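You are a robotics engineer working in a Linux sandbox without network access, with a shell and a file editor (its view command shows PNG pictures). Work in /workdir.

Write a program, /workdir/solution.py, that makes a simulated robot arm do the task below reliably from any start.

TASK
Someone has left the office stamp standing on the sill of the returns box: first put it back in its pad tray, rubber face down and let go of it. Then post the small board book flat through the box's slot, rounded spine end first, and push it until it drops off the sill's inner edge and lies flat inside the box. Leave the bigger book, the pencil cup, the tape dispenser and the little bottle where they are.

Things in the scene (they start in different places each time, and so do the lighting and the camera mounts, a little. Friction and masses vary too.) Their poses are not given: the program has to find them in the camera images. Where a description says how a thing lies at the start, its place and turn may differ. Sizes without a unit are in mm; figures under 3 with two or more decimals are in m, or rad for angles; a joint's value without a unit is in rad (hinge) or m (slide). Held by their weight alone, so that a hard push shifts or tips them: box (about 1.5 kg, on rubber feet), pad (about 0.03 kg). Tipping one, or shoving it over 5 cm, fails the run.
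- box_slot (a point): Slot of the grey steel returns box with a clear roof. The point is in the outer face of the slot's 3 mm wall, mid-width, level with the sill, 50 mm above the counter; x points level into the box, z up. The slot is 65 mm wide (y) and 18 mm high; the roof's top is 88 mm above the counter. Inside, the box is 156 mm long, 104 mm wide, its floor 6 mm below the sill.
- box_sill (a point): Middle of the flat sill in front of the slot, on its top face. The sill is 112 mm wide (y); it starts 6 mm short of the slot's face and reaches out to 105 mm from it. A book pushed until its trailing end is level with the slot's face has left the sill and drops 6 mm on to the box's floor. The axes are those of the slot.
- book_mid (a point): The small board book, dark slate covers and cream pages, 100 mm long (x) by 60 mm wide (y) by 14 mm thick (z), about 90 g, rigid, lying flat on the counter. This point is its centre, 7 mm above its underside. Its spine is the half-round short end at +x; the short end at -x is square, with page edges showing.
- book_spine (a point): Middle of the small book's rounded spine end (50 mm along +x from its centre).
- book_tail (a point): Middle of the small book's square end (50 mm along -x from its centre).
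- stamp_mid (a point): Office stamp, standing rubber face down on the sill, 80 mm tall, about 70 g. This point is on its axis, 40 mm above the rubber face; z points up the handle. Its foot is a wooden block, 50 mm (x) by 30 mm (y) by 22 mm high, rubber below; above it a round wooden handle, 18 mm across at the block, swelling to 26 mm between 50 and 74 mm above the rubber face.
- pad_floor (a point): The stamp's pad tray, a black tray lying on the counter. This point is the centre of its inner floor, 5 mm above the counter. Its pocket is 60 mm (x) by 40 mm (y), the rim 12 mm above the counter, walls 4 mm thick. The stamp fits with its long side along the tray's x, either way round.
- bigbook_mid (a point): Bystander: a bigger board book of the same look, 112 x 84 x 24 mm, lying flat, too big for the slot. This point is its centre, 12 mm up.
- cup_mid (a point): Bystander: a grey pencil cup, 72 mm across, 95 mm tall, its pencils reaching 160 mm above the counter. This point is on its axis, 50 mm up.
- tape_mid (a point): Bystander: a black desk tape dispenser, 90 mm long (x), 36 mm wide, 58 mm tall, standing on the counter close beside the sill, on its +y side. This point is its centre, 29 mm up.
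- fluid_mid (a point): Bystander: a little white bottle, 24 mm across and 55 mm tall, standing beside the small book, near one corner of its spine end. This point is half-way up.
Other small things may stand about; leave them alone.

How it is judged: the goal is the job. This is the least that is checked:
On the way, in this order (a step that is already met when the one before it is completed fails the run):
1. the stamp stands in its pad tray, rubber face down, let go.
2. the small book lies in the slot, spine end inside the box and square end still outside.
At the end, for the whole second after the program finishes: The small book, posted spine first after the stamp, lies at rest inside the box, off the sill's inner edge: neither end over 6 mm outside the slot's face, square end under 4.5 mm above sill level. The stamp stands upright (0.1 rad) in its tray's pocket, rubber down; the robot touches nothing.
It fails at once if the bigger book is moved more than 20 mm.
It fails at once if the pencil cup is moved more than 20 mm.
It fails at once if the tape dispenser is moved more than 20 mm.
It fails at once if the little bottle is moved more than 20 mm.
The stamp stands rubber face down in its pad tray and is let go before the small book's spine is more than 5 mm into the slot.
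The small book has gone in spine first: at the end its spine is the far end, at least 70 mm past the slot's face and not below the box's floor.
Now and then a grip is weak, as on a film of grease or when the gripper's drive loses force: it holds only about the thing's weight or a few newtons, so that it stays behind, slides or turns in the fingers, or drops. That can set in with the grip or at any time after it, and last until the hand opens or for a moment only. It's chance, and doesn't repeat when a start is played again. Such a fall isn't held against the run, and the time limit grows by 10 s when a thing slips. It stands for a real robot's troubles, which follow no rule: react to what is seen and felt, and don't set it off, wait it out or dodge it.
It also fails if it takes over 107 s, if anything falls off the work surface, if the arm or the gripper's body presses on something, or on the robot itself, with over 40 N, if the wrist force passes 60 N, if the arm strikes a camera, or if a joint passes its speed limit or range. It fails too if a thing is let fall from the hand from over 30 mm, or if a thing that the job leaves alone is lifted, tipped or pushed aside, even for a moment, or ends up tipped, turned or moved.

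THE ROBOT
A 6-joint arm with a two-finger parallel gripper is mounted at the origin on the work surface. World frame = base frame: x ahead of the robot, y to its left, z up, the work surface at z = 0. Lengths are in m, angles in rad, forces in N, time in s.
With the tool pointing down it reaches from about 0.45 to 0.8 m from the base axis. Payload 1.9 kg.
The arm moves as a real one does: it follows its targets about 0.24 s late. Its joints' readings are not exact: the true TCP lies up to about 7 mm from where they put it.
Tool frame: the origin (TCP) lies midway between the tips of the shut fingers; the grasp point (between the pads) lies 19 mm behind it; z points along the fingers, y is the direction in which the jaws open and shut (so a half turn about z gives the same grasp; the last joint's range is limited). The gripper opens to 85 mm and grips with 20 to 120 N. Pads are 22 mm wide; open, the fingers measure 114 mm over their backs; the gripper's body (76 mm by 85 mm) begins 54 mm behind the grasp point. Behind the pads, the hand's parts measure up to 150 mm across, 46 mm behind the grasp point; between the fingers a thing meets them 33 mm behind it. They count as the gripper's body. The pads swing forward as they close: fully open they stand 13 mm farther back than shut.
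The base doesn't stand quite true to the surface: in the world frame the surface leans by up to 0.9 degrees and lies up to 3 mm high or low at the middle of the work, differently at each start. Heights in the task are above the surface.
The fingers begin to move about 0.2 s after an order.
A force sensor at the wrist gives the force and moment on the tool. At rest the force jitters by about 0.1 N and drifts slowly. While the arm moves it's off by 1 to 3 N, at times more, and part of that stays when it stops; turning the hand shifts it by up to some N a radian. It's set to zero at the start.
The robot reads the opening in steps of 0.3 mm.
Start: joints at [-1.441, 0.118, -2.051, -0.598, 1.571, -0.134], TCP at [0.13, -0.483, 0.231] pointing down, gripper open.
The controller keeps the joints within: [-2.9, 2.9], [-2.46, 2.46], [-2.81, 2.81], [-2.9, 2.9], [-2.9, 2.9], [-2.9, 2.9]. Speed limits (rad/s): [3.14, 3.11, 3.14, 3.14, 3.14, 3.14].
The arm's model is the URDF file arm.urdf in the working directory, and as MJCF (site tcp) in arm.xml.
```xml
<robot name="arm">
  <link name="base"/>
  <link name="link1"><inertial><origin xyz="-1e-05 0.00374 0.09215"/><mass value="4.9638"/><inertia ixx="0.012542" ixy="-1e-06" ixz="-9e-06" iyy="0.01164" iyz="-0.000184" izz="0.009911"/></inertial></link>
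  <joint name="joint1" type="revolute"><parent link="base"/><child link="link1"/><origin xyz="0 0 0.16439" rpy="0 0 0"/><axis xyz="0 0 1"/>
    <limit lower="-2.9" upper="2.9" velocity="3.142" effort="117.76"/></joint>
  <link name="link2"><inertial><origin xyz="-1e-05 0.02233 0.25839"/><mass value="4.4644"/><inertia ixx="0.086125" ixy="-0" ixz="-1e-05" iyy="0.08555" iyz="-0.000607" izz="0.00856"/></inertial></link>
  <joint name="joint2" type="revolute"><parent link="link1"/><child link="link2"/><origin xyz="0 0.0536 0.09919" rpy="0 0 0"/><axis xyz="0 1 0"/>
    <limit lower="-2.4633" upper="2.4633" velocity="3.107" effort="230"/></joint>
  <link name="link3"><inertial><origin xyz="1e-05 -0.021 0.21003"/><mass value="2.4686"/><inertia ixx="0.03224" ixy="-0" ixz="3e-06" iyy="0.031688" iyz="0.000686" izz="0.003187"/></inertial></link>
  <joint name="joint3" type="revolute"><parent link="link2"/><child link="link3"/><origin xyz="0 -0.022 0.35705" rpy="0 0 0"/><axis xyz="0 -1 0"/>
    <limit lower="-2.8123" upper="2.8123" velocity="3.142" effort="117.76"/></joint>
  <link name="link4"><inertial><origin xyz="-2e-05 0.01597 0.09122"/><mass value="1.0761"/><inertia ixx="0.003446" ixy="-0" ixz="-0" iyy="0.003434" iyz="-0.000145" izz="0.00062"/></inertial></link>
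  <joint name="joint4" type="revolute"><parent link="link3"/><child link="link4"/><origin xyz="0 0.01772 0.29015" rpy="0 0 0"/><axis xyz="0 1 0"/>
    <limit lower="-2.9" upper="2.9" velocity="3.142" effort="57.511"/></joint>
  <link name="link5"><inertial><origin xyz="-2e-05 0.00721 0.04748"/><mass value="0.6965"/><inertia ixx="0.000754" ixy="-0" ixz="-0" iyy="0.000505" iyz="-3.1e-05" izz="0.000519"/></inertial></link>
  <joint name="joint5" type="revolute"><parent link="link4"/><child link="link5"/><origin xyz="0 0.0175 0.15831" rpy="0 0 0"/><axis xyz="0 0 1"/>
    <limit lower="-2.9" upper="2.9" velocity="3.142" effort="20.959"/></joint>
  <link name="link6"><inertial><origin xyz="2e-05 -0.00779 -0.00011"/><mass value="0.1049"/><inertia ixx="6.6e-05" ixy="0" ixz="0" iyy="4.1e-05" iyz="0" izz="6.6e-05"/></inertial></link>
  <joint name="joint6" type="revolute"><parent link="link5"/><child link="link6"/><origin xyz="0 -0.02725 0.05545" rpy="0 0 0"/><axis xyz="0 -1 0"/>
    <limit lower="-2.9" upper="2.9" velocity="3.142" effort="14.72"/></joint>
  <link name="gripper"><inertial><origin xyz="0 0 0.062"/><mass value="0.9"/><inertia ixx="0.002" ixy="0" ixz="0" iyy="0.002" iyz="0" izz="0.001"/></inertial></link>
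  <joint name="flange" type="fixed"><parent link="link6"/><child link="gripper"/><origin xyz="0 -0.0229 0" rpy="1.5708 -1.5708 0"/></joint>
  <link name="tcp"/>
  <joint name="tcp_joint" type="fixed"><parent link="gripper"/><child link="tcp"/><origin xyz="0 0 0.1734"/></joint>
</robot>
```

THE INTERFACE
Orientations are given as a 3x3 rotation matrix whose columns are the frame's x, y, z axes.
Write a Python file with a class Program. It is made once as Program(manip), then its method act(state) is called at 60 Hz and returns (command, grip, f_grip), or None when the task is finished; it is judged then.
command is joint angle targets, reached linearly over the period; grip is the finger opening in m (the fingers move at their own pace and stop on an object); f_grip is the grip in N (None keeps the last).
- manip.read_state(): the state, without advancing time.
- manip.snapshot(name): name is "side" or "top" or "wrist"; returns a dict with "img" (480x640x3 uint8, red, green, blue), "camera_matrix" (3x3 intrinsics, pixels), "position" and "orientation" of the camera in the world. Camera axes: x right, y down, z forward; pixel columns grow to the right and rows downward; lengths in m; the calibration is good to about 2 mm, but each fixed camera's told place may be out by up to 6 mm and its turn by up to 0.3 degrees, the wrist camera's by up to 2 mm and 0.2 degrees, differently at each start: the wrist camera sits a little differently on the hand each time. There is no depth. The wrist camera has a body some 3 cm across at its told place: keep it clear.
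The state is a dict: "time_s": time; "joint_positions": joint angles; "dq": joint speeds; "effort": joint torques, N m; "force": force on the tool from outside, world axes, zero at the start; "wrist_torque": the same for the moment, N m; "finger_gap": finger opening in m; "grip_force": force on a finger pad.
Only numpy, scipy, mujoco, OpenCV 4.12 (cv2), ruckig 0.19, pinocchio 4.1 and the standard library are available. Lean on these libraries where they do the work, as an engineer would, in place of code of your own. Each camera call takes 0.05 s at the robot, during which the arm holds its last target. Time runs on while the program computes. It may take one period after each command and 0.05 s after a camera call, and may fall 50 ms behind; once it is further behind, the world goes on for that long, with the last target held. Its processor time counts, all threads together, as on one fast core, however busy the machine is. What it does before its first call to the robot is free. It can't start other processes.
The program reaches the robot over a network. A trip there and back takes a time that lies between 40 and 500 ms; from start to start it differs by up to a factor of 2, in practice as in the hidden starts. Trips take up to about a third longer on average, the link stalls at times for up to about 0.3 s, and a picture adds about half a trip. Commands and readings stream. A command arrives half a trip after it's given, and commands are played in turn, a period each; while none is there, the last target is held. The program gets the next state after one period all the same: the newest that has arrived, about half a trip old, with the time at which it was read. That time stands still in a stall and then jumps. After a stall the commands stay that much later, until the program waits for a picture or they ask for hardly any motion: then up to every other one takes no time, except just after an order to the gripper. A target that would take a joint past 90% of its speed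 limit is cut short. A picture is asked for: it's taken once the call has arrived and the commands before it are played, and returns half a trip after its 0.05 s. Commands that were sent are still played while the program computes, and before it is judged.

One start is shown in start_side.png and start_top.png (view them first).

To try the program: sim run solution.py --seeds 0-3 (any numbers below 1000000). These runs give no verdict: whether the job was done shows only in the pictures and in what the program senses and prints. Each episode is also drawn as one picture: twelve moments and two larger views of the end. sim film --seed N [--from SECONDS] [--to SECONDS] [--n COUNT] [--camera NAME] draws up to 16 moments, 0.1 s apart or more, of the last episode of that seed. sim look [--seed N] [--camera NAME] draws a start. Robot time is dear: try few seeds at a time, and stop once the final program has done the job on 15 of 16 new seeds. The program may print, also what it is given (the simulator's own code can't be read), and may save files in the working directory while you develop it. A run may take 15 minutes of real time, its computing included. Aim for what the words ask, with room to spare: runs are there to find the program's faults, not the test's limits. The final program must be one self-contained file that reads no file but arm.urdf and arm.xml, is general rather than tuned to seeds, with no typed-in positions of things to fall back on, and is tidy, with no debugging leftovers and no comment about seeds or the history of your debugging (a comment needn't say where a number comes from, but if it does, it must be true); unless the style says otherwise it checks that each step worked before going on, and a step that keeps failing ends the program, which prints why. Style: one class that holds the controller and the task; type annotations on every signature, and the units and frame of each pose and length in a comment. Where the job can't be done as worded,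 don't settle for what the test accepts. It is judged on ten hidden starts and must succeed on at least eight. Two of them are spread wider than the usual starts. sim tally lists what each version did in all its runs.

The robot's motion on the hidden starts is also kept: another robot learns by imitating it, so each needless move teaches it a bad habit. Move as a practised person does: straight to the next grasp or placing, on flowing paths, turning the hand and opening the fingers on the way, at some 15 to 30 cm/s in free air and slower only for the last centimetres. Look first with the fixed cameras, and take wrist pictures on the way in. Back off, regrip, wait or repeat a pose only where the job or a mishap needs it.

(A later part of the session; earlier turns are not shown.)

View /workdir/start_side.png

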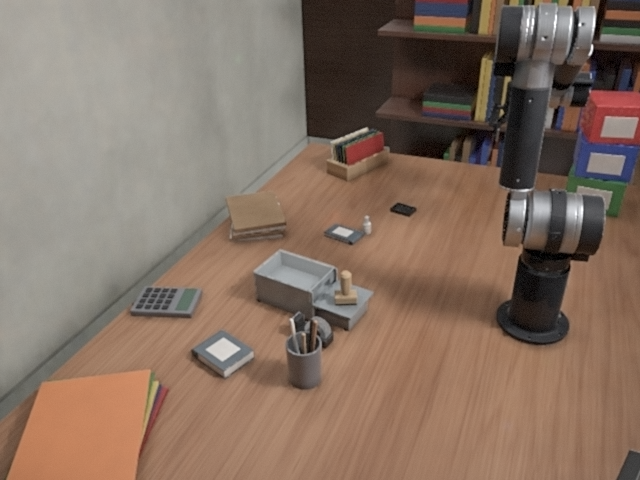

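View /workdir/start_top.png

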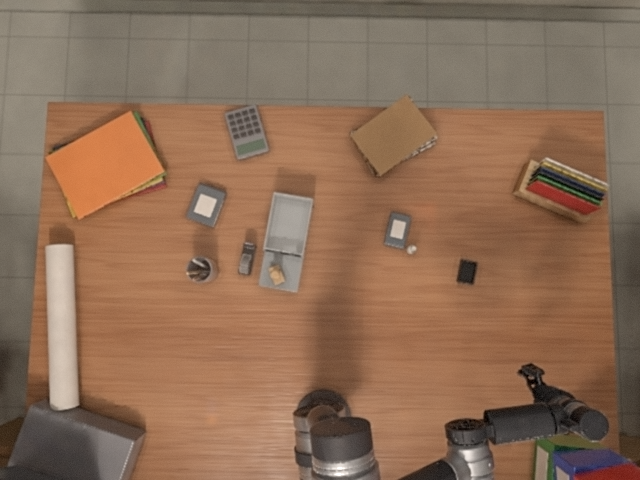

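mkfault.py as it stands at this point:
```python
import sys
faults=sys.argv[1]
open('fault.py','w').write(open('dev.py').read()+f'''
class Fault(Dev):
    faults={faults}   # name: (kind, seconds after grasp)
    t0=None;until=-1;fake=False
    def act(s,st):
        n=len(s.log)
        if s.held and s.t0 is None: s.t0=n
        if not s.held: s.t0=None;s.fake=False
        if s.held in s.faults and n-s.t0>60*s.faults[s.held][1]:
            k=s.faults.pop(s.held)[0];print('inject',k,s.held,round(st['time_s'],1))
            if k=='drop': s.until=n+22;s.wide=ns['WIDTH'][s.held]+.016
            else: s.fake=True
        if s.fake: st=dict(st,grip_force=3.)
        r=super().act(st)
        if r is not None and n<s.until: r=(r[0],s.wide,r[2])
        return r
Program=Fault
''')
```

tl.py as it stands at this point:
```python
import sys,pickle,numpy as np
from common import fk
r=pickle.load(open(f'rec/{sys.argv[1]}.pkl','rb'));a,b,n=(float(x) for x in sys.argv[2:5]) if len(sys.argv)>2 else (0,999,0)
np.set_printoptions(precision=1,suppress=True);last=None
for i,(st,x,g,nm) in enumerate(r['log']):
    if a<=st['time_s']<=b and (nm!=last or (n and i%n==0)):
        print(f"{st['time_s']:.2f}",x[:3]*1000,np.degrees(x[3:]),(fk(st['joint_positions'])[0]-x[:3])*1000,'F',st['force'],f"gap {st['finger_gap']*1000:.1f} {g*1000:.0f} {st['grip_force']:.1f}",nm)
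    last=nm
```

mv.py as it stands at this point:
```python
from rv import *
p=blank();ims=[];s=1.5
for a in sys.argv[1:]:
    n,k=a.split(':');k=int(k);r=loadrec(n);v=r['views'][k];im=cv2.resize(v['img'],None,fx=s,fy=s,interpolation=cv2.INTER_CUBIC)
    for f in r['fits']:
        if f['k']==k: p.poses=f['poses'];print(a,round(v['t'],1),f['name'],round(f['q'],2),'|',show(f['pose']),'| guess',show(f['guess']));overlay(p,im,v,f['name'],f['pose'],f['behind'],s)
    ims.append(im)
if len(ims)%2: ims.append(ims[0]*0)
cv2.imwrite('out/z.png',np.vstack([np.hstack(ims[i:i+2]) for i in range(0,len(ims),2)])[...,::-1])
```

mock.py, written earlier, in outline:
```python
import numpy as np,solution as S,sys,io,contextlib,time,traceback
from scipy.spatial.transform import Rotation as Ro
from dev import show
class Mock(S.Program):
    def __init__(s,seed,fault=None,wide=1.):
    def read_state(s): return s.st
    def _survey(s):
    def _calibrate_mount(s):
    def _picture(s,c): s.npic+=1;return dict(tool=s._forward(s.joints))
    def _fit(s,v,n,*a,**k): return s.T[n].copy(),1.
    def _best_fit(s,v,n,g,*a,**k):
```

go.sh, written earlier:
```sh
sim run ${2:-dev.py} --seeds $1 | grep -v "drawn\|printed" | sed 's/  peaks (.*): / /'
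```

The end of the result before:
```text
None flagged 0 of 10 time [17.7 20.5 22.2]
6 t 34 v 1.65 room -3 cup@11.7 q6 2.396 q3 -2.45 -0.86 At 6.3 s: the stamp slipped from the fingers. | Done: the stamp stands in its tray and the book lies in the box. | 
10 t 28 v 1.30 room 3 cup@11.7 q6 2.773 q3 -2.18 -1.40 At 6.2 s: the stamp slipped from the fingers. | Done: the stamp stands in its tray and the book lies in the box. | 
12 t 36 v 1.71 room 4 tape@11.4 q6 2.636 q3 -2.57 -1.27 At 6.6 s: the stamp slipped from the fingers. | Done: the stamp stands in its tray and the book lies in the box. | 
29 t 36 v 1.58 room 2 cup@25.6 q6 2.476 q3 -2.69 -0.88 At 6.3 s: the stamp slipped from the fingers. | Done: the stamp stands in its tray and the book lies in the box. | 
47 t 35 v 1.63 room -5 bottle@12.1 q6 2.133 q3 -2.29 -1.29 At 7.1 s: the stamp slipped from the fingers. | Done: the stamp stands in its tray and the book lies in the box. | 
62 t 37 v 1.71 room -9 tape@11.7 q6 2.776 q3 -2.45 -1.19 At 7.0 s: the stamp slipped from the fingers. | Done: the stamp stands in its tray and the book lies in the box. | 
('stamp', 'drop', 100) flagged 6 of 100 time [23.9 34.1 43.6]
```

```bash
cd /workdir && python mkfault.py "{'stamp':('drop',1.0),'book':('drop',1.5)}"; sh go.sh 8-9 fault.py
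```

```text
seed 8: ran (61.73 s, 2.84 s of it while the program computed)
 {'wrist_N': 5.85, 'joint_speed': 0.47}
    inject drop stamp 7.1
    At 8.5 s: the stamp slipped from the fingers.
    At 15.7 s: the stamp slipped from the fingers.
    inject drop book 48.5
    At 49.8 s: the book slipped from the fingers.
    Stopped: the book is nowhere to be seen.
    rec 49616 support pads:1.00 box:0.97 stamp:0.97 stamp:0.94 stamp:0.81 stamp:0.85 stamp:0.83 stamp:0.86 stamp:0.99 stamp:0.79 tray:0.92 stamp foot:0.99 book:1.00 book:0.50 book:0.57 book:0.47 book:0.52 book:0.56
    stamp in tray 0.3 0.2 0.0 0.2 0.1 -0.2 | book in box -10.5 136.0 -41.6 -3.3 12.0 -92.7
seed 9: ran (68.21 s, 2.52 s of it while the program computed)
 {'wrist_N': 19.05, 'joint_speed': 0.5}
    inject drop stamp 7.0
    At 8.4 s: the stamp slipped from the fingers.
    inject drop book 41.6
    At 42.8 s: the book slipped from the fingers.
    At 48.2 s: the hand met something on its way.
    Done: the stamp stands in its tray and the book lies in the box.
    rec 01964 support pads:1.00 box:0.97 stamp:0.94 stamp:0.33 stamp:0.19 tray:0.89 stamp:0.96 stamp:0.84 stamp:0.93 stamp:0.86 stamp:0.94 tray:0.88 stamp foot:0.98 book:0.98 book:0.95 book:0.86 book:1.00 book:0.90 book:0.93 box:0.97 book:0.89 book:0.87 box:1.00 book:0.96 box:0.77 book label:1.00
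    stamp in tray -0.8 0.1 0.8 -0.0 -0.1 0.2 | book in box 49.1 1.7 2.1 0.0 -0.0 0.1
    entry y 0.2..0.2  z 1.7..2.0 max F 23.0 twist 1.89
2 run
```

```bash
cd /workdir && python tl.py 49616 8 40 0 | cut -c1-190; python tl.py 01964 42 56 0 | cut -c1-190; python mv.py 49616:12 49616:13 49616:14 49616:15 ; ls -t pics | head -3
```

View /workdir/out/z.png

```text
8.49 [ 412.7 -332.6  124.7] [77.2 -0.1  0. ] [ 7.9 31.   3.9] F [ 1.8  2.5 -1.3] gap 33.2 54 0.0 _persist/_find_again/_wait
8.79 [ 412.7 -332.6  124.7] [77.2 -0.1  0. ] [2.  5.8 0.6] F [1.8 2.3 0.1] gap 54.1 54 0.0 _persist/_find_again/_travel/_follow
9.89 [ 449.9 -228.2  214. ] [ 77.2 -18.2  -0.1] [ -9.8 -27.1 -16.4] F [2.6 0.5 0.3] gap 54.1 54 0.0 _persist/_find_again/_wait
10.19 [ 449.9 -228.2  214. ] [ 77.2 -18.2  -0.1] [-2.1 -4.6 -2. ] F [ 1.8  1.8 -0.1] gap 54.1 54 0.0 _persist/_return_stamp/_right_stamp/_travel/_follow
12.87 [ 395.2 -104.3   54.9] [-18.5   0.    0. ] [ 6.7 -8.8 19. ] F [ 3.1 -1.1 -0.1] gap 72.0 72 0.0 _persist/_return_stamp/_right_stamp/_wait
13.07 [ 395.2 -104.3   54.9] [-18.5   0.    0. ] [ 3.4 -1.7  6.5] F [ 2.1 -0.  -0.4] gap 72.0 72 0.0 _persist/_return_stamp/_right_stamp/_glide/_follow
14.36 [ 395.6 -100.4    4.5] [-17.1   0.    0. ] [-2.2  0.9  7.6] F [1.3 1.  0.1] gap 72.0 0 0.0 _persist/_return_stamp/_right_stamp/_grasp
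14.85 [ 395.6 -100.4    4.5] [-17.1   0.    0. ] [0.  0.  0.4] F [ 0.2  1.7 11. ] gap 49.5 0 29.7 _persist/_return_stamp/_right_stamp/_travel/_follow
15.70 [411.6 -99.8  53.4] [-30.   -0.2   0.2] [-11.7  -0.8 -10.5] F [ 1.9 -0.7  1. ] gap 33.9 72 0.0 _persist/_find_again/_wait
16.00 [411.6 -99.8  53.4] [-30.   -0.2   0.2] [-1.9 -0.6 -1.1] F [ 1.4 -0.1 -0.4] gap 0.0 72 0.0 _persist/_find_again/_travel/_follow
16.68 [ 395.6 -100.4   74.5] [-17.1   0.    0. ] [ 12.6   0.9 -11.5] F [ 1.  -0.1  0.2] gap 72.0 72 0.0 _persist/_find_again/_wait
16.88 [ 395.6 -100.4   74.5] [-17.1   0.    0. ] [ 6.4  1.1 -2. ] F [ 1.5  0.2 -0.1] gap 72.0 72 0.0 _persist/_return_stamp/_right_stamp/_travel/_follow
17.79 [395.7 -99.9  54.4] [-16.7   0.    0. ] [ 0.5 -0.8 15.8] F [2.1 0.3 0.5] gap 72.0 72 0.0 _persist/_return_stamp/_right_stamp/_wait
17.99 [395.7 -99.9  54.4] [-16.7   0.    0. ] [-0.3 -0.5  7.2] F [ 1.4 -0.   0.4] gap 72.0 72 0.0 _persist/_return_stamp/_right_stamp/_glide/_follow
19.31 [ 395.  -100.     3.2] [-17.   0.   0.] [-1.9  1.4  7.3] F [1.9 0.2 0. ] gap 72.0 0 0.0 _persist/_return_stamp/_right_stamp/_grasp
19.79 [ 395.  -100.     3.2] [-17.   0.   0.] [0.2 0.5 0.4] F [-0.2  0.9 11.9] gap 49.5 0 30.0 _persist/_return_stamp/_right_stamp/_travel/_follow
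21.73 [492.8 -96.8  33.8] [-95.7  -0.4  -0.1] [-9.6 -3.9  7.9] F [-1.1  0.6 -1.2] gap 49.5 0 28.2 _persist/_return_stamp/_right_stamp/_glide/_follow
22.86 [492.8 -96.8   4.8] [-95.7  -0.4  -0.1] [-0.   0.   7.7] F [ 0.1  0.3 -1.1] gap 49.5 0 28.2 _persist/_return_stamp/_right_stamp/_release/_wait
23.25 [492.8 -96.8   4.9] [-95.7  -0.4  -0.1] [-0.   0.   0.4] F [-0.2  0.6 -0.6] gap 49.5 72 28.2 _persist/_return_stamp/_right_stamp/_glide/_follow
24.02 [492.8 -96.8  64.9] [-95.7  -0.4  -0.1] [  2.7  -0.9 -22.8] F [-1.3 -0.8  0.2] gap 72.0 72 0.0 _persist/_return_stamp/_right_stamp/_travel/_follow
27.47 [497.2 -52.7  61.5] [84.3 22.   0. ] [-0.2 -5.1  4. ] F [2.2 2.8 0.2] gap 47.5 48 0.0 _persist/_return_stamp/_right_stamp/_wait
27.66 [497.2 -52.7  61.5] [84.3 22.   0. ] [-0.1 -2.1  2.8] F [1.3 2.3 0.1] gap 47.5 48 0.0 _persist/_return_stamp/_right_stamp/_glide/_follow
29.06 [497.7 -50.3   9.4] [84.4 22.   0. ] [-0.8 -0.   8.3] F [ 2.2  1.5 -0.9] gap 47.5 0 0.0 _persist/_return_stamp/_right_stamp/_grasp
29.55 [497.7 -50.3   9.4] [84.4 22.   0. ] [ 0.1 -0.   0.4] F [1.4 2.5 2.3] gap 24.9 0 28.6 _persist/_return_stamp/_right_stamp/_travel/_follow
31.83 [491.4 -92.5  90.2] [ 78.6 -68.2   0. ] [0.5 5.  0.7] F [ 1.9  1.6 -0.5] gap 24.9 0 25.6 _persist/_return_stamp/_right_stamp/_glide/_follow
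32.97 [491.4 -92.5  61.2] [ 78.6 -68.2   0. ] [ 0.2 -0.2  7.8] F [ 2.   0.4 -0.2] gap 24.9 0 25.6 _persist/_return_stamp/_right_stamp/_release/_wait
33.37 [491.4 -92.5  61.2] [ 78.6 -68.2   0. ] [ 0.1 -0.   0.4] F [ 1.8  0.8 -0.2] gap 24.9 48 25.6 _persist/_return_stamp/_right_stamp/_glide/_follow
34.13 [491.4 -92.5 121.2] [ 78.6 -68.2   0. ] [ -0.7   0.6 -24.8] F [2.6 0.2 1.4] gap 47.5 48 0.0 _persist/_return_stamp/_pick_stamp/_travel/_follow
35.49 [490.  -99.3 114. ] [93.5 -0.  -0. ] [ 0.2 -0.5  0.5] F [2.2 2.7 0.1] gap 54.1 54 0.0 _persist/_return_stamp/_pick_stamp/_wait
35.58 [490.  -99.3 114. ] [93.5  0.  -0. ] [ 0.7 -1.1  1.9] F [2.4 2.2 0.2] gap 54.1 54 0.0 _persist/_return_stamp/_pick_stamp/_glide/_follow
36.88 [489.7 -99.4  41.4] [93.3  0.4 -0.5] [-0.1 -0.   8.7] F [ 1.4  2.6 -0.2] gap 54.1 0 0.0 _persist/_return_stamp/_pick_stamp/_grasp
37.42 [489.7 -99.4  41.4] [93.3  0.4 -0.5] [ 0.1 -0.   0.4] F [2.4 2.4 0. ] gap 24.9 0 26.6 _persist/_return_stamp/_place_stamp/_travel/_follow
39.25 [ 399.9 -395.2   96. ] [87. -0. -0.] [ 8.3 25.1 11.6] F [ 1.   0.4 -0.8] gap 24.9 0 26.6 _persist/_return_stamp/_place_stamp/_wait
39.33 [ 399.9 -395.2   96. ] [87.  0. -0.] [ 4.7 13.8  8.2] F [2.3 1.3 0.4] gap 24.9 0 26.6 _persist/_return_stamp/_place_stamp/_glide/_follow
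42.75 [484.   -4.9  71.8] [ 11.4 -10.2  -0.2] [  9. -16.  32.] F [-0.8  0.5 -0.4] gap 25.2 78 0.0 _persist/_find_again/_wait
43.05 [484.   -4.9  71.8] [ 11.4 -10.2  -0.2] [ 1.7 -4.8  5.6] F [-0.9  0.6 -1.1] gap 13.3 78 0.0 _persist/_find_again/_travel/_follow
44.20 [457.4 -71.4 213.8] [ 11.4 -18.2  -0.1] [ 11.7  27.  -30.7] F [ 0.4 -1.4  1. ] gap 78.0 78 0.0 _persist/_find_again/_wait
44.50 [457.4 -71.4 213.8] [ 11.4 -18.2  -0.1] [ 2.2  4.8 -2.1] F [-0.7 -0.2  0.8] gap 78.0 78 0.0 _persist/_post_book/_pick_book/_travel/_follow
46.83 [ 529.7 -105.9   73.4] [-18.6 -15.8  -2.2] [-17.4   6.   33.4] F [ 0.2  1.1 -1.1] gap 78.0 78 0.0 _persist/_post_book/_pick_book/_wait
46.92 [ 529.7 -105.9   73.4] [-18.6 -15.8  -2.2] [-11.5   3.2  20.7] F [-0.7  0.  -0.4] gap 78.0 78 0.0 _persist/_post_book/_pick_book/_glide/_follow
48.16 [ 528.7 -106.3   32.1] [-19.  -15.8  -2.2] [-0.  0. -1.] F [ 1.9 -7.3 12.5] gap 78.0 78 5.8 _persist/_find_again/_wait
48.45 [ 528.7 -106.3   32.1] [-19.  -15.8  -2.2] [  0.2  -0.5 -19.4] F [ 1.4 -8.   8.3] gap 78.0 78 5.3 _persist/_find_again/_travel/_follow
49.69 [ 481.8 -110.5  213.8] [-18.9 -18.2  -0.1] [ 16.7   3.3 -37. ] F [-1.  -0.1  0.4] gap 78.0 78 0.0 _persist/_find_again/_wait
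49.99 [ 481.8 -110.5  213.8] [-18.9 -18.2  -0.1] [ 3.1  2.5 -1.9] F [-0.6  0.6  0.6] gap 78.0 78 0.0 _persist/_post_book/_pick_book/_travel/_follow
51.75 [ 557.3 -115.7   71.7] [-19.6   0.    0. ] [-17.3  -0.   37. ] F [0.6 0.7 0.7] gap 78.0 78 0.0 _persist/_post_book/_pick_book/_wait
51.83 [ 557.3 -115.7   71.7] [-19.6  -0.   -0. ] [-10.6  -0.6  23.4] F [-0.5  1.3 -1. ] gap 78.0 78 0.0 _persist/_post_book/_pick_book/_glide/_follow
53.23 [ 556.3 -115.9   -0.4] [-19.6  -0.3  -0. ] [ 0.2  0.4 11.3] F [-0.9  0.6 -0.9] gap 78.0 0 0.0 _persist/_post_book/_pick_book/_grasp
53.74 [ 556.3 -115.9   -0.4] [-19.6  -0.3  -0. ] [-0.6  0.6  0. ] F [-8.3  5.1 20.8] gap 59.4 0 19.1 _persist/_post_book/_bring_book/_travel/_follow
55.11 [502.7  -1.2  69.8] [11.3 -0.2 -0.2] [ 13.3 -28.2  14.2] F [-1.4  0.1  0.1] gap 59.1 0 27.6 _persist/_post_book/_bring_book/_wait
55.29 [502.7  -1.2  69.8] [11.3 -0.2 -0.2] [ 5.1 -8.9  9.5] F [ 0.2  1.9 -0.4] gap 59.1 0 27.6 _persist/_post_book/_rest_book/_glide/_follow
49616:12 51.8 book 0.5 | 520.6 245.2 16.1 -10.3 2.8 7.5 | guess 500.5 149.4 60.0 0.0 0.0 180.0
49616:13 53.9 book 0.57 | 523.2 234.0 11.9 -2.7 12.3 -80.7 | guess 500.5 269.4 10.0 0.0 0.0 180.0
49616:14 56.1 book 0.47 | 514.3 65.1 95.6 0.5 -8.0 -168.3 | guess 500.5 29.4 60.0 0.0 0.0 180.0
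49616:15 58.3 book 0.52 | 529.8 238.1 14.5 -0.6 6.0 -62.4 | guess 400.5 149.4 60.0 0.0 0.0 0.0
film_46_9.png
film_46_8.png
film_44_9.png
```

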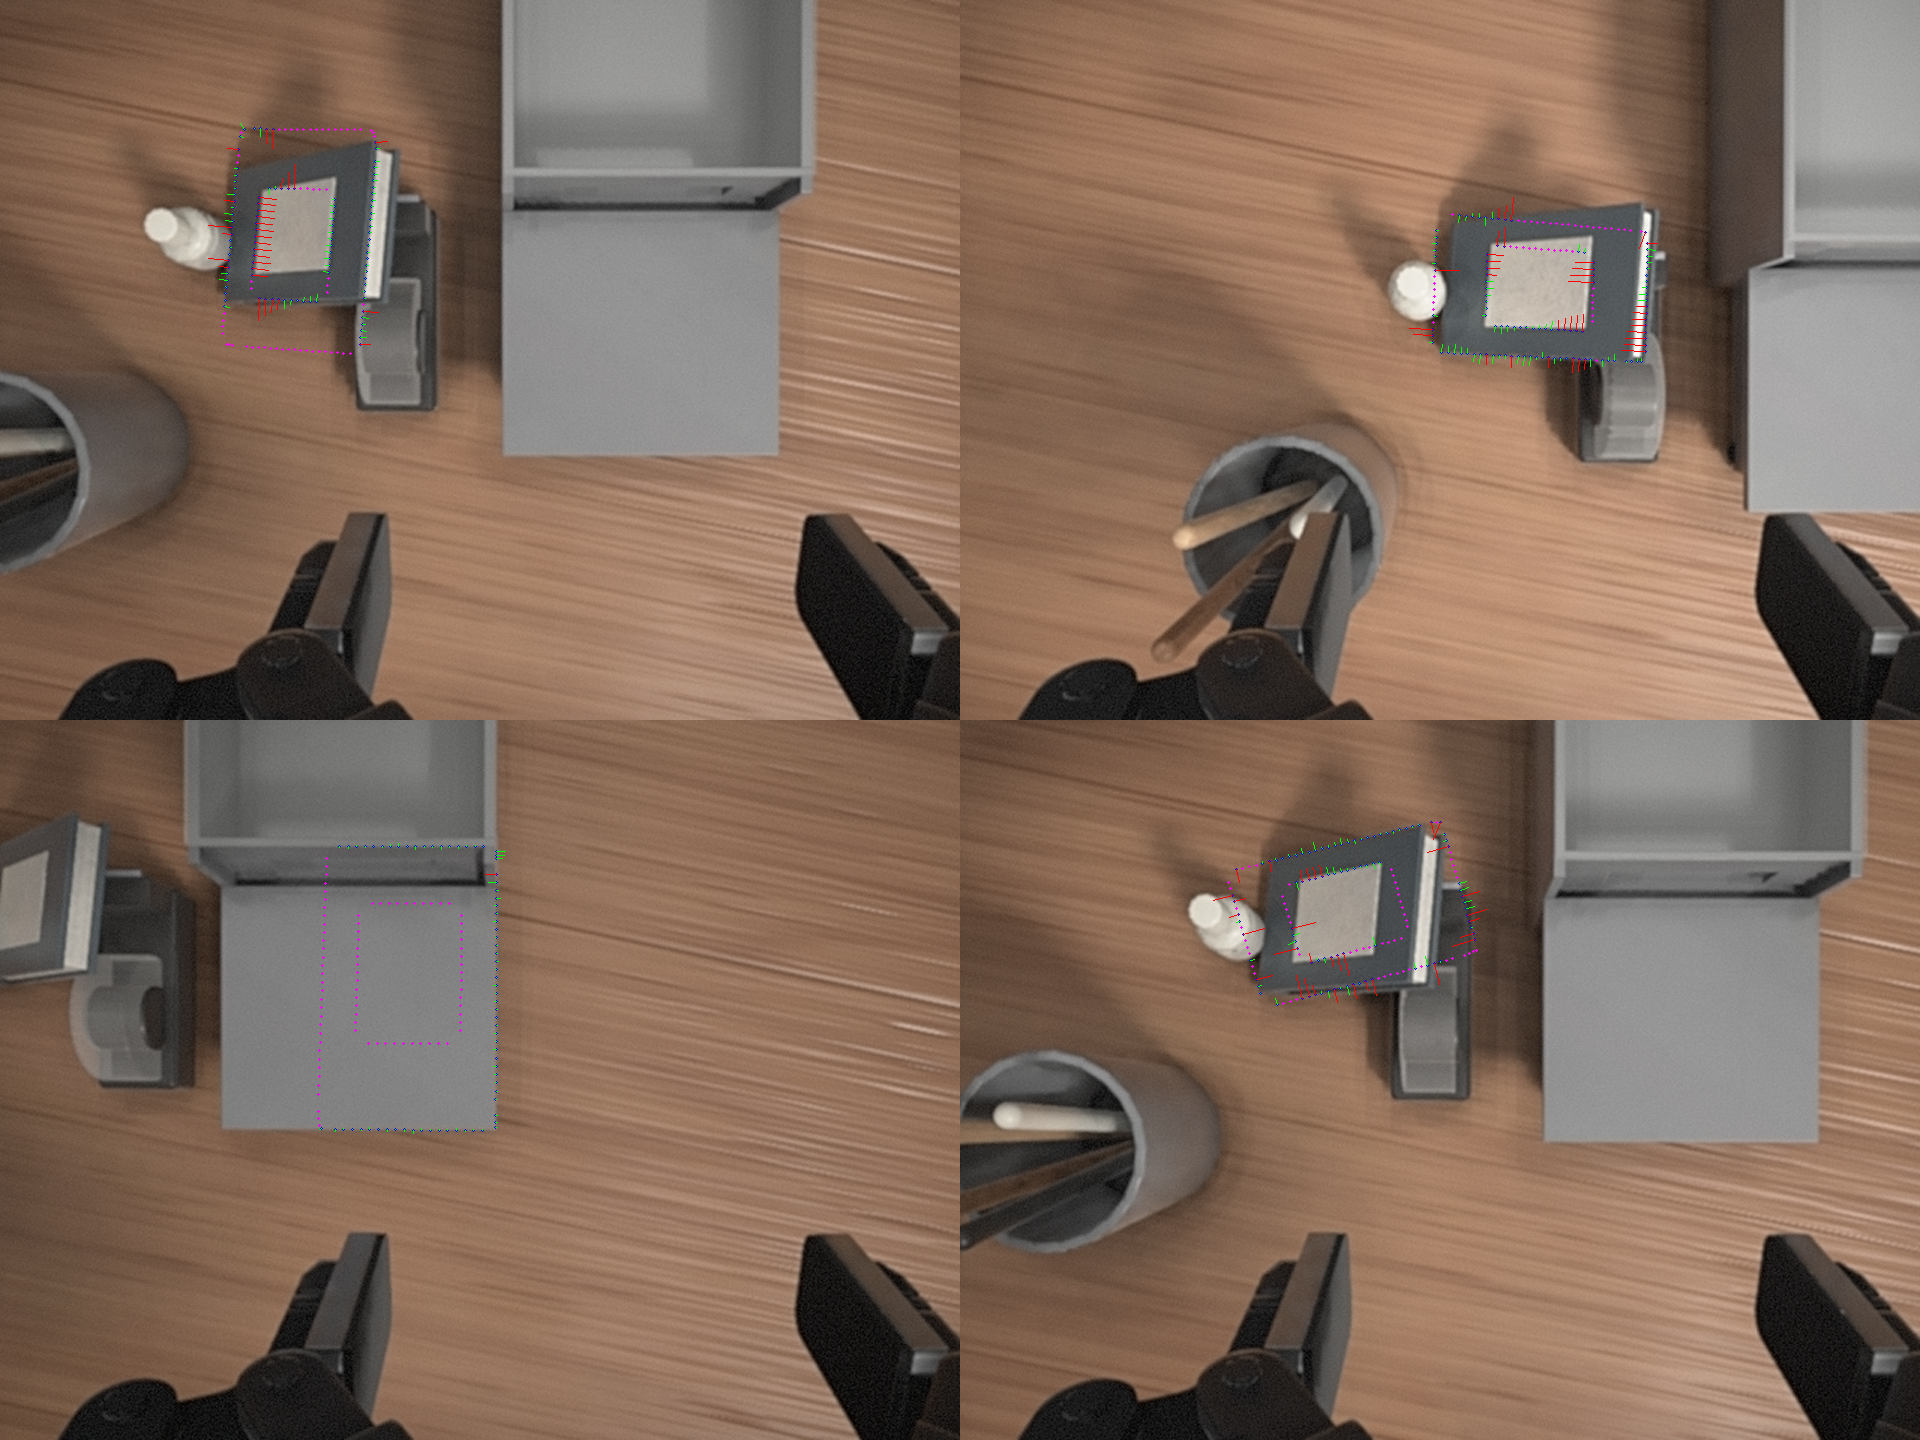

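```bash
cd /workdir && python - <<'E'
import pickle
r=pickle.load(open('rec/01964.pkl','rb'))
print([(v['k'],round(v['t'],1)) for v in r['views']])
E
python mv.py 01964:11 01964:12 01964:13 01964:14; cat rv.py; sim film --seed 9 --from 47 --to 54 --n 8 --camera top
```

View /workdir/out/z.png

```text
[(0, 0.2), (1, 0.8), (2, 4.2), (3, 8.2), (4, 10.3), (5, 13.4), (6, 21.8), (7, 29.9), (8, 33.1), (9, 35.0), (10, 38.5), (11, 44.8), (12, 47.2), (13, 50.3), (14, 52.1), (15, 55.6), (16, 58.0), (17, 60.5), (18, 63.6), (19, 66.5)]
01964:11 44.8 book 0.95 | 539.5 -109.0 12.1 -2.1 -5.8 -19.0 | guess 504.2 -42.4 59.7 0.0 0.0 180.0
01964:12 47.2 book 0.86 | 536.8 -109.1 10.5 -2.0 -5.5 -19.4 | guess 539.5 -109.0 12.1 -2.1 -5.8 -15.0
01964:13 50.3 book 1.0 | 538.5 -109.0 11.3 0.4 -0.4 -19.6 | guess 536.8 -109.1 59.7 0.0 0.0 180.0
01964:14 52.1 book 0.9 | 537.4 -109.2 9.1 -0.0 -0.3 -19.6 | guess 538.5 -109.0 11.3 0.0 0.0 -15.6
import sys,pickle,numpy as np,cv2,solution as S
from dev import show
def blank():
    p=S.Program.__new__(S.Program);p.shapes=p._build_shapes();p.poses={};return p
def loadrec(n):
    r=pickle.load(open(f'rec/{n}.pkl','rb'))
    p=blank();p.told_mount=p.mount=np.eye(4)
    class M:
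        def snapshot(s,c): return dict(img=s.img,camera_matrix=None,orientation=np.eye(3),position=np.zeros(3))
        def read_state(s): return dict(force=0)
    p.manip=M()
    for v in r['views']:
        p.manip.img=v['img'];v['colour']=p._picture('top')['colour']
        if 'fingers' in v: v['fingers']=[f['planes'] if isinstance(f,dict) else f for f in v['fingers']]
    return r
def overlay(p,im,v,name,pose,behind,s):
    pts,px,n,c=p._outline(v,name,pose,behind)
    if not len(pts): return
    off,ok=p._edge_offsets(v,px,n,c,2.5)
    for u,m,e,o in zip(px,n,off,ok):
        a=(u+.5)*s-.5;b=a+m*e*6*s;a=tuple(a.round().astype(int).tolist())
        cv2.circle(im,a,1,(0,0,255) if o else (255,0,255),-1)
        if o: cv2.line(im,a,tuple(b.round().astype(int).tolist()),(0,255,0) if abs(e)<1 else (255,0,0))
if __name__=='__main__':
    r=loadrec(sys.argv[1]);p=blank();ks=[int(a) for a in sys.argv[2:]] or range(2,len(r['views']));s=1.5 if len(ks)<=6 else 1;ims=[]
    for k in ks:
        v=r['views'][k];im=cv2.resize(v['img'],None,fx=s,fy=s,interpolation=cv2.INTER_CUBIC)
        for f in r['fits']:
            if f['k']==k:
                p.poses=f['poses'];print(k,round(v['t'],1),f['name'],round(f['q'],2),'|',show(f['pose']),'| guess',show(f['guess']));overlay(p,im,v,f['name'],f['pose'],f['behind'],s)
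        ims.append(im)
    c=2 if s>1 else 3
    while len(ims)%c: ims.append(ims[0]*0)
    cv2.imwrite('out/z.png',np.vstack([np.hstack(ims[i:i+c]) for i in range(0,len(ims),c)])[...,::-1])
picture: /workdir/pics/part_1_9.png
```

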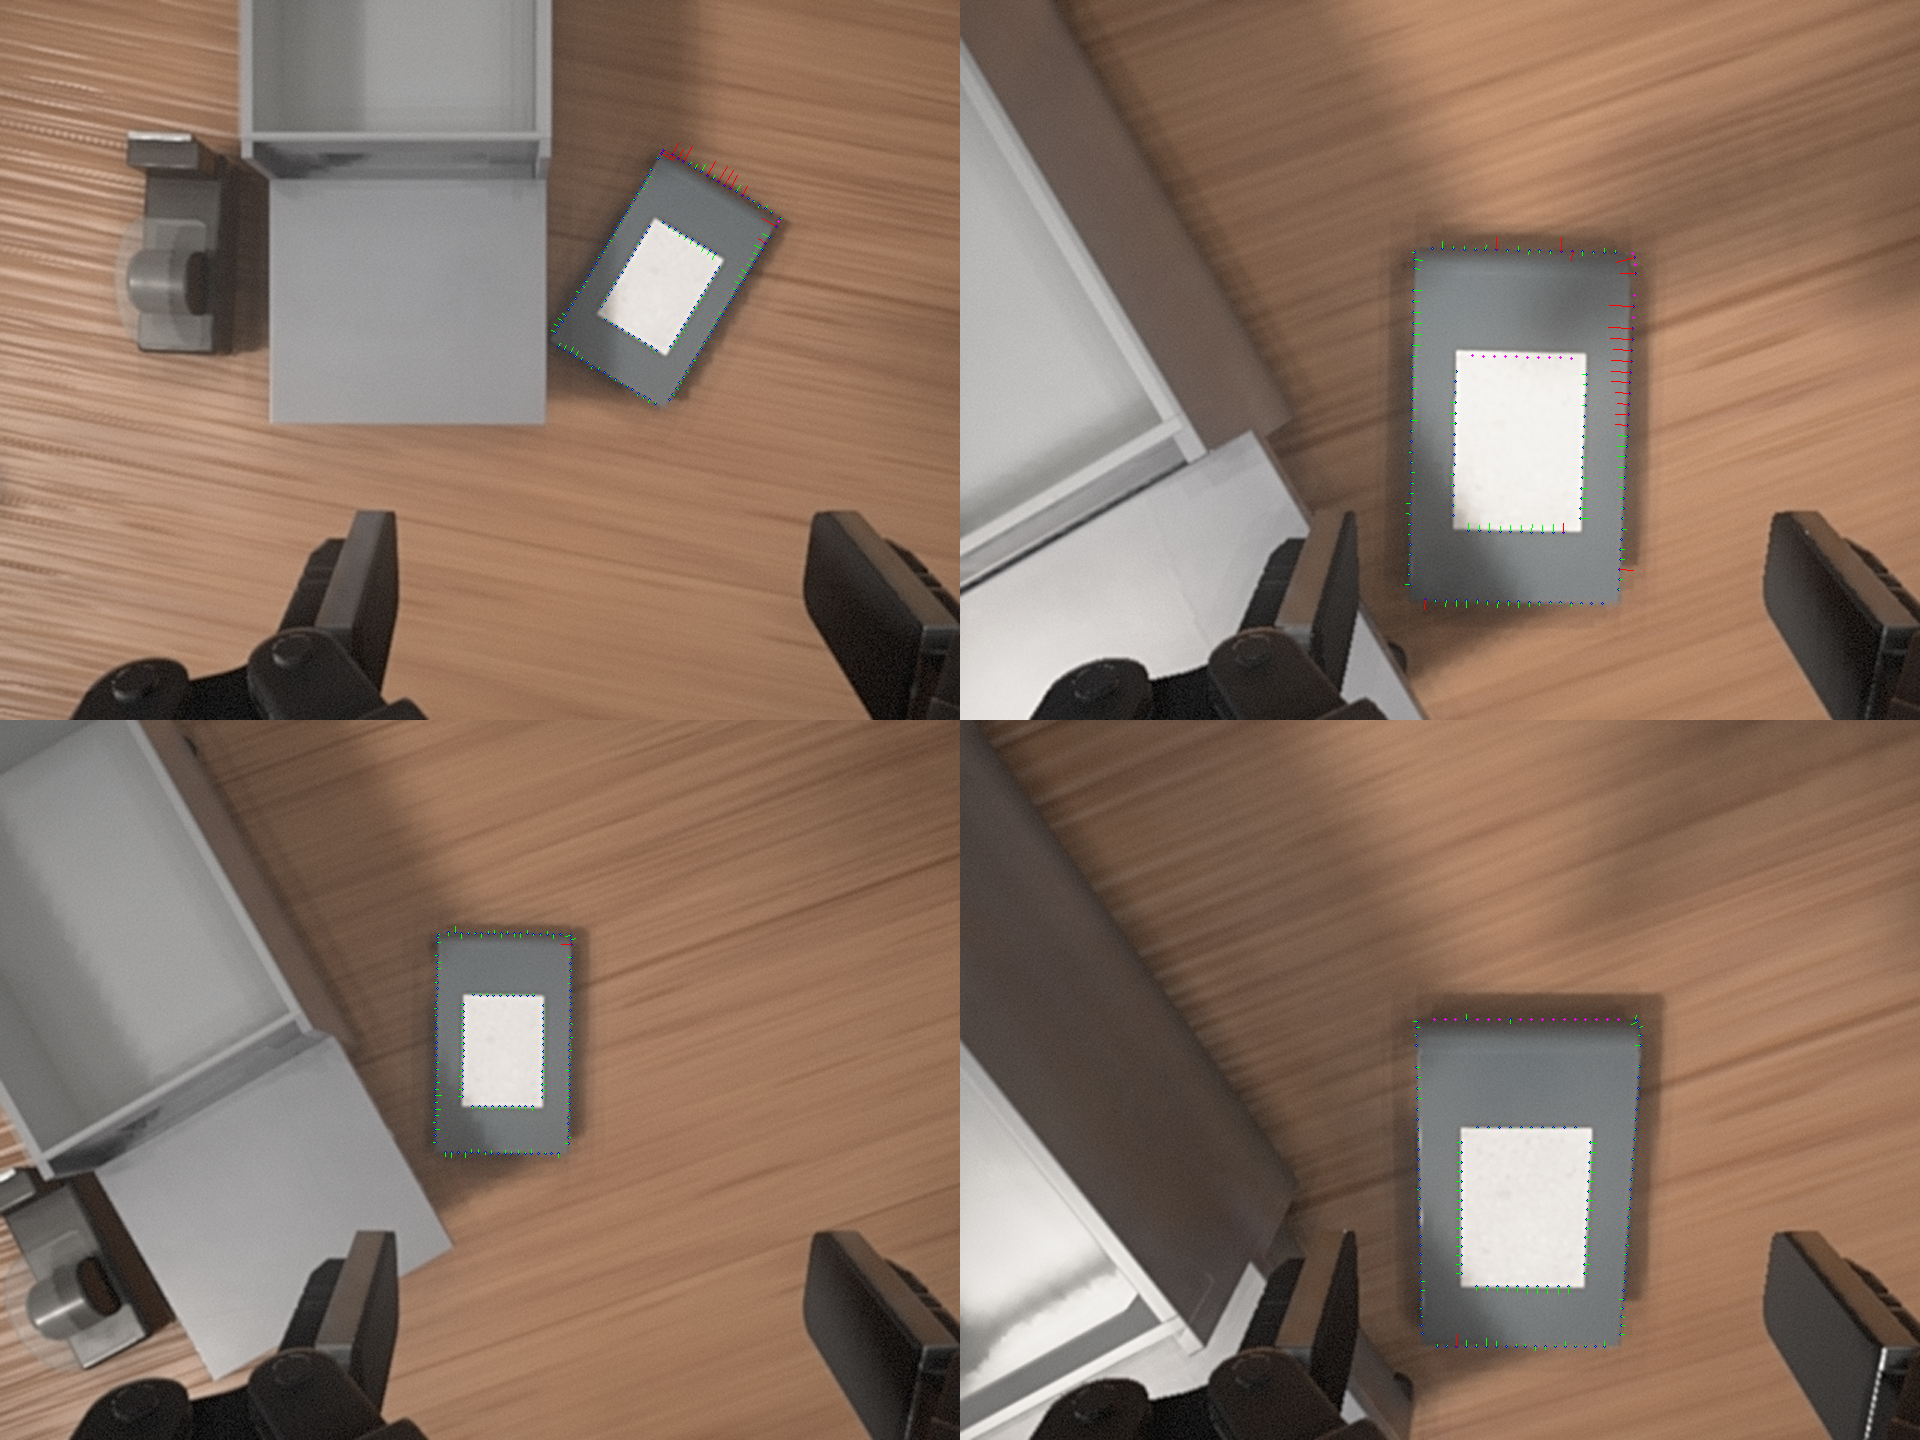

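```bash
cd /workdir && cat > t8.py <<'E'
from rv import *
import mock
from itertools import product
r=loadrec('01964')
m=mock.Mock(0);m._calibrate_mount()
for k in (12,14):
    f=[f for f in r['fits'] if f['k']==k][0];m.poses=dict(f['poses']);print(show(m.poses['book']),show(m._within('box','book')))
    for (turn, lean, cost), x in product(((0, S.LEAN, 0), (0, 0, 0.5), (np.pi, 0, 4)), (0, -0.012, -0.025, 0.02)):
        grip = m._pose([x, 0, -0.007], turn) @ m._fingertips(lean, .06)
        pick = m._coordinates(m.poses["book"] @ grip)[None]
        print(round(turn),round(lean,2),x,(m._clearance(pick,.078,("book",), above=m.poses["book"][2, 3] + 0.003)*1000).round())
E
python t8.py
```

```text
539.5 -109.0 12.1 -2.1 -5.8 -19.0 -42.3 -112.7 -40.9 -2.0 -5.5 -30.3
0 0.17 0 [[160. 337. 184.  -5.   1. 157. 238. 225. 120.]]
0 0.17 -0.012 [[149. 332. 194.  -7.  12. 153. 238. 224. 114.]]
0 0.17 -0.025 [[136. 327. 205. -11.  23. 150. 238. 224. 108.]]
0 0.17 0.02 [[180. 345. 168.   1. -10. 146. 240. 228. 130.]]
0 0 0 [[191. 342. 174.  -3.  -8. 144. 262. 243. 126.]]
0 0 -0.012 [[179. 337. 183.  -7.   1. 151. 260. 241. 120.]]
0 0 -0.025 [[166. 332. 194.  -9.  12. 153. 259. 239. 114.]]
0 0 0.02 [[211. 350. 158.   6.  -7. 133. 265. 248. 136.]]
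3 0 0 [[194. 347. 185.   1. -10. 145. 261. 242. 132.]]
3 0 -0.012 [[182. 342. 195.  -4.  -8. 152. 259. 239. 126.]]
3 0 -0.025 [[169. 337. 205.  -8.   1. 154. 258. 237. 120.]]
3 0 0.02 [[214. 355. 169.  13.  -0. 134. 265. 247. 142.]]
538.5 -109.0 11.3 0.0 0.0 -19.6 -43.3 -112.5 -41.6 0.1 0.3 -30.9
0 0.17 0 [[175. 342. 178.  -1.  -2. 148. 255. 239. 126. 255.]]
0 0.17 -0.012 [[163. 337. 188.  -3.   8. 152. 255. 238. 120. 254.]]
0 0.17 -0.025 [[150. 333. 199.  -9.  19. 149. 255. 237. 114. 255.]]
0 0.17 0.02 [[195. 350. 161.   5.  -7. 135. 257. 242. 136. 256.]]
0 0 0 [[209. 347. 167.   1.  -7. 136. 281. 260. 132. 282.]]
0 0 -0.012 [[197. 342. 177.  -3.  -2. 142. 279. 258. 126. 280.]]
0 0 -0.025 [[184. 337. 188.  -6.   8. 150. 278. 256. 120. 279.]]
0 0 0.02 [[229. 355. 151.  10.  -1. 125. 285. 266. 142. 285.]]
3 0 0 [[209. 353. 178.   7.  -3. 136. 281. 260. 139. 282.]]
3 0 -0.012 [[197. 349. 188.   2.  -6. 142. 279. 258. 133. 280.]]
3 0 -0.025 [[184. 344. 199.  -2.  -0. 150. 278. 256. 127. 279.]]
3 0 0.02 [[229. 361. 162.  19.   7. 125. 285. 266. 149. 285.]]
```

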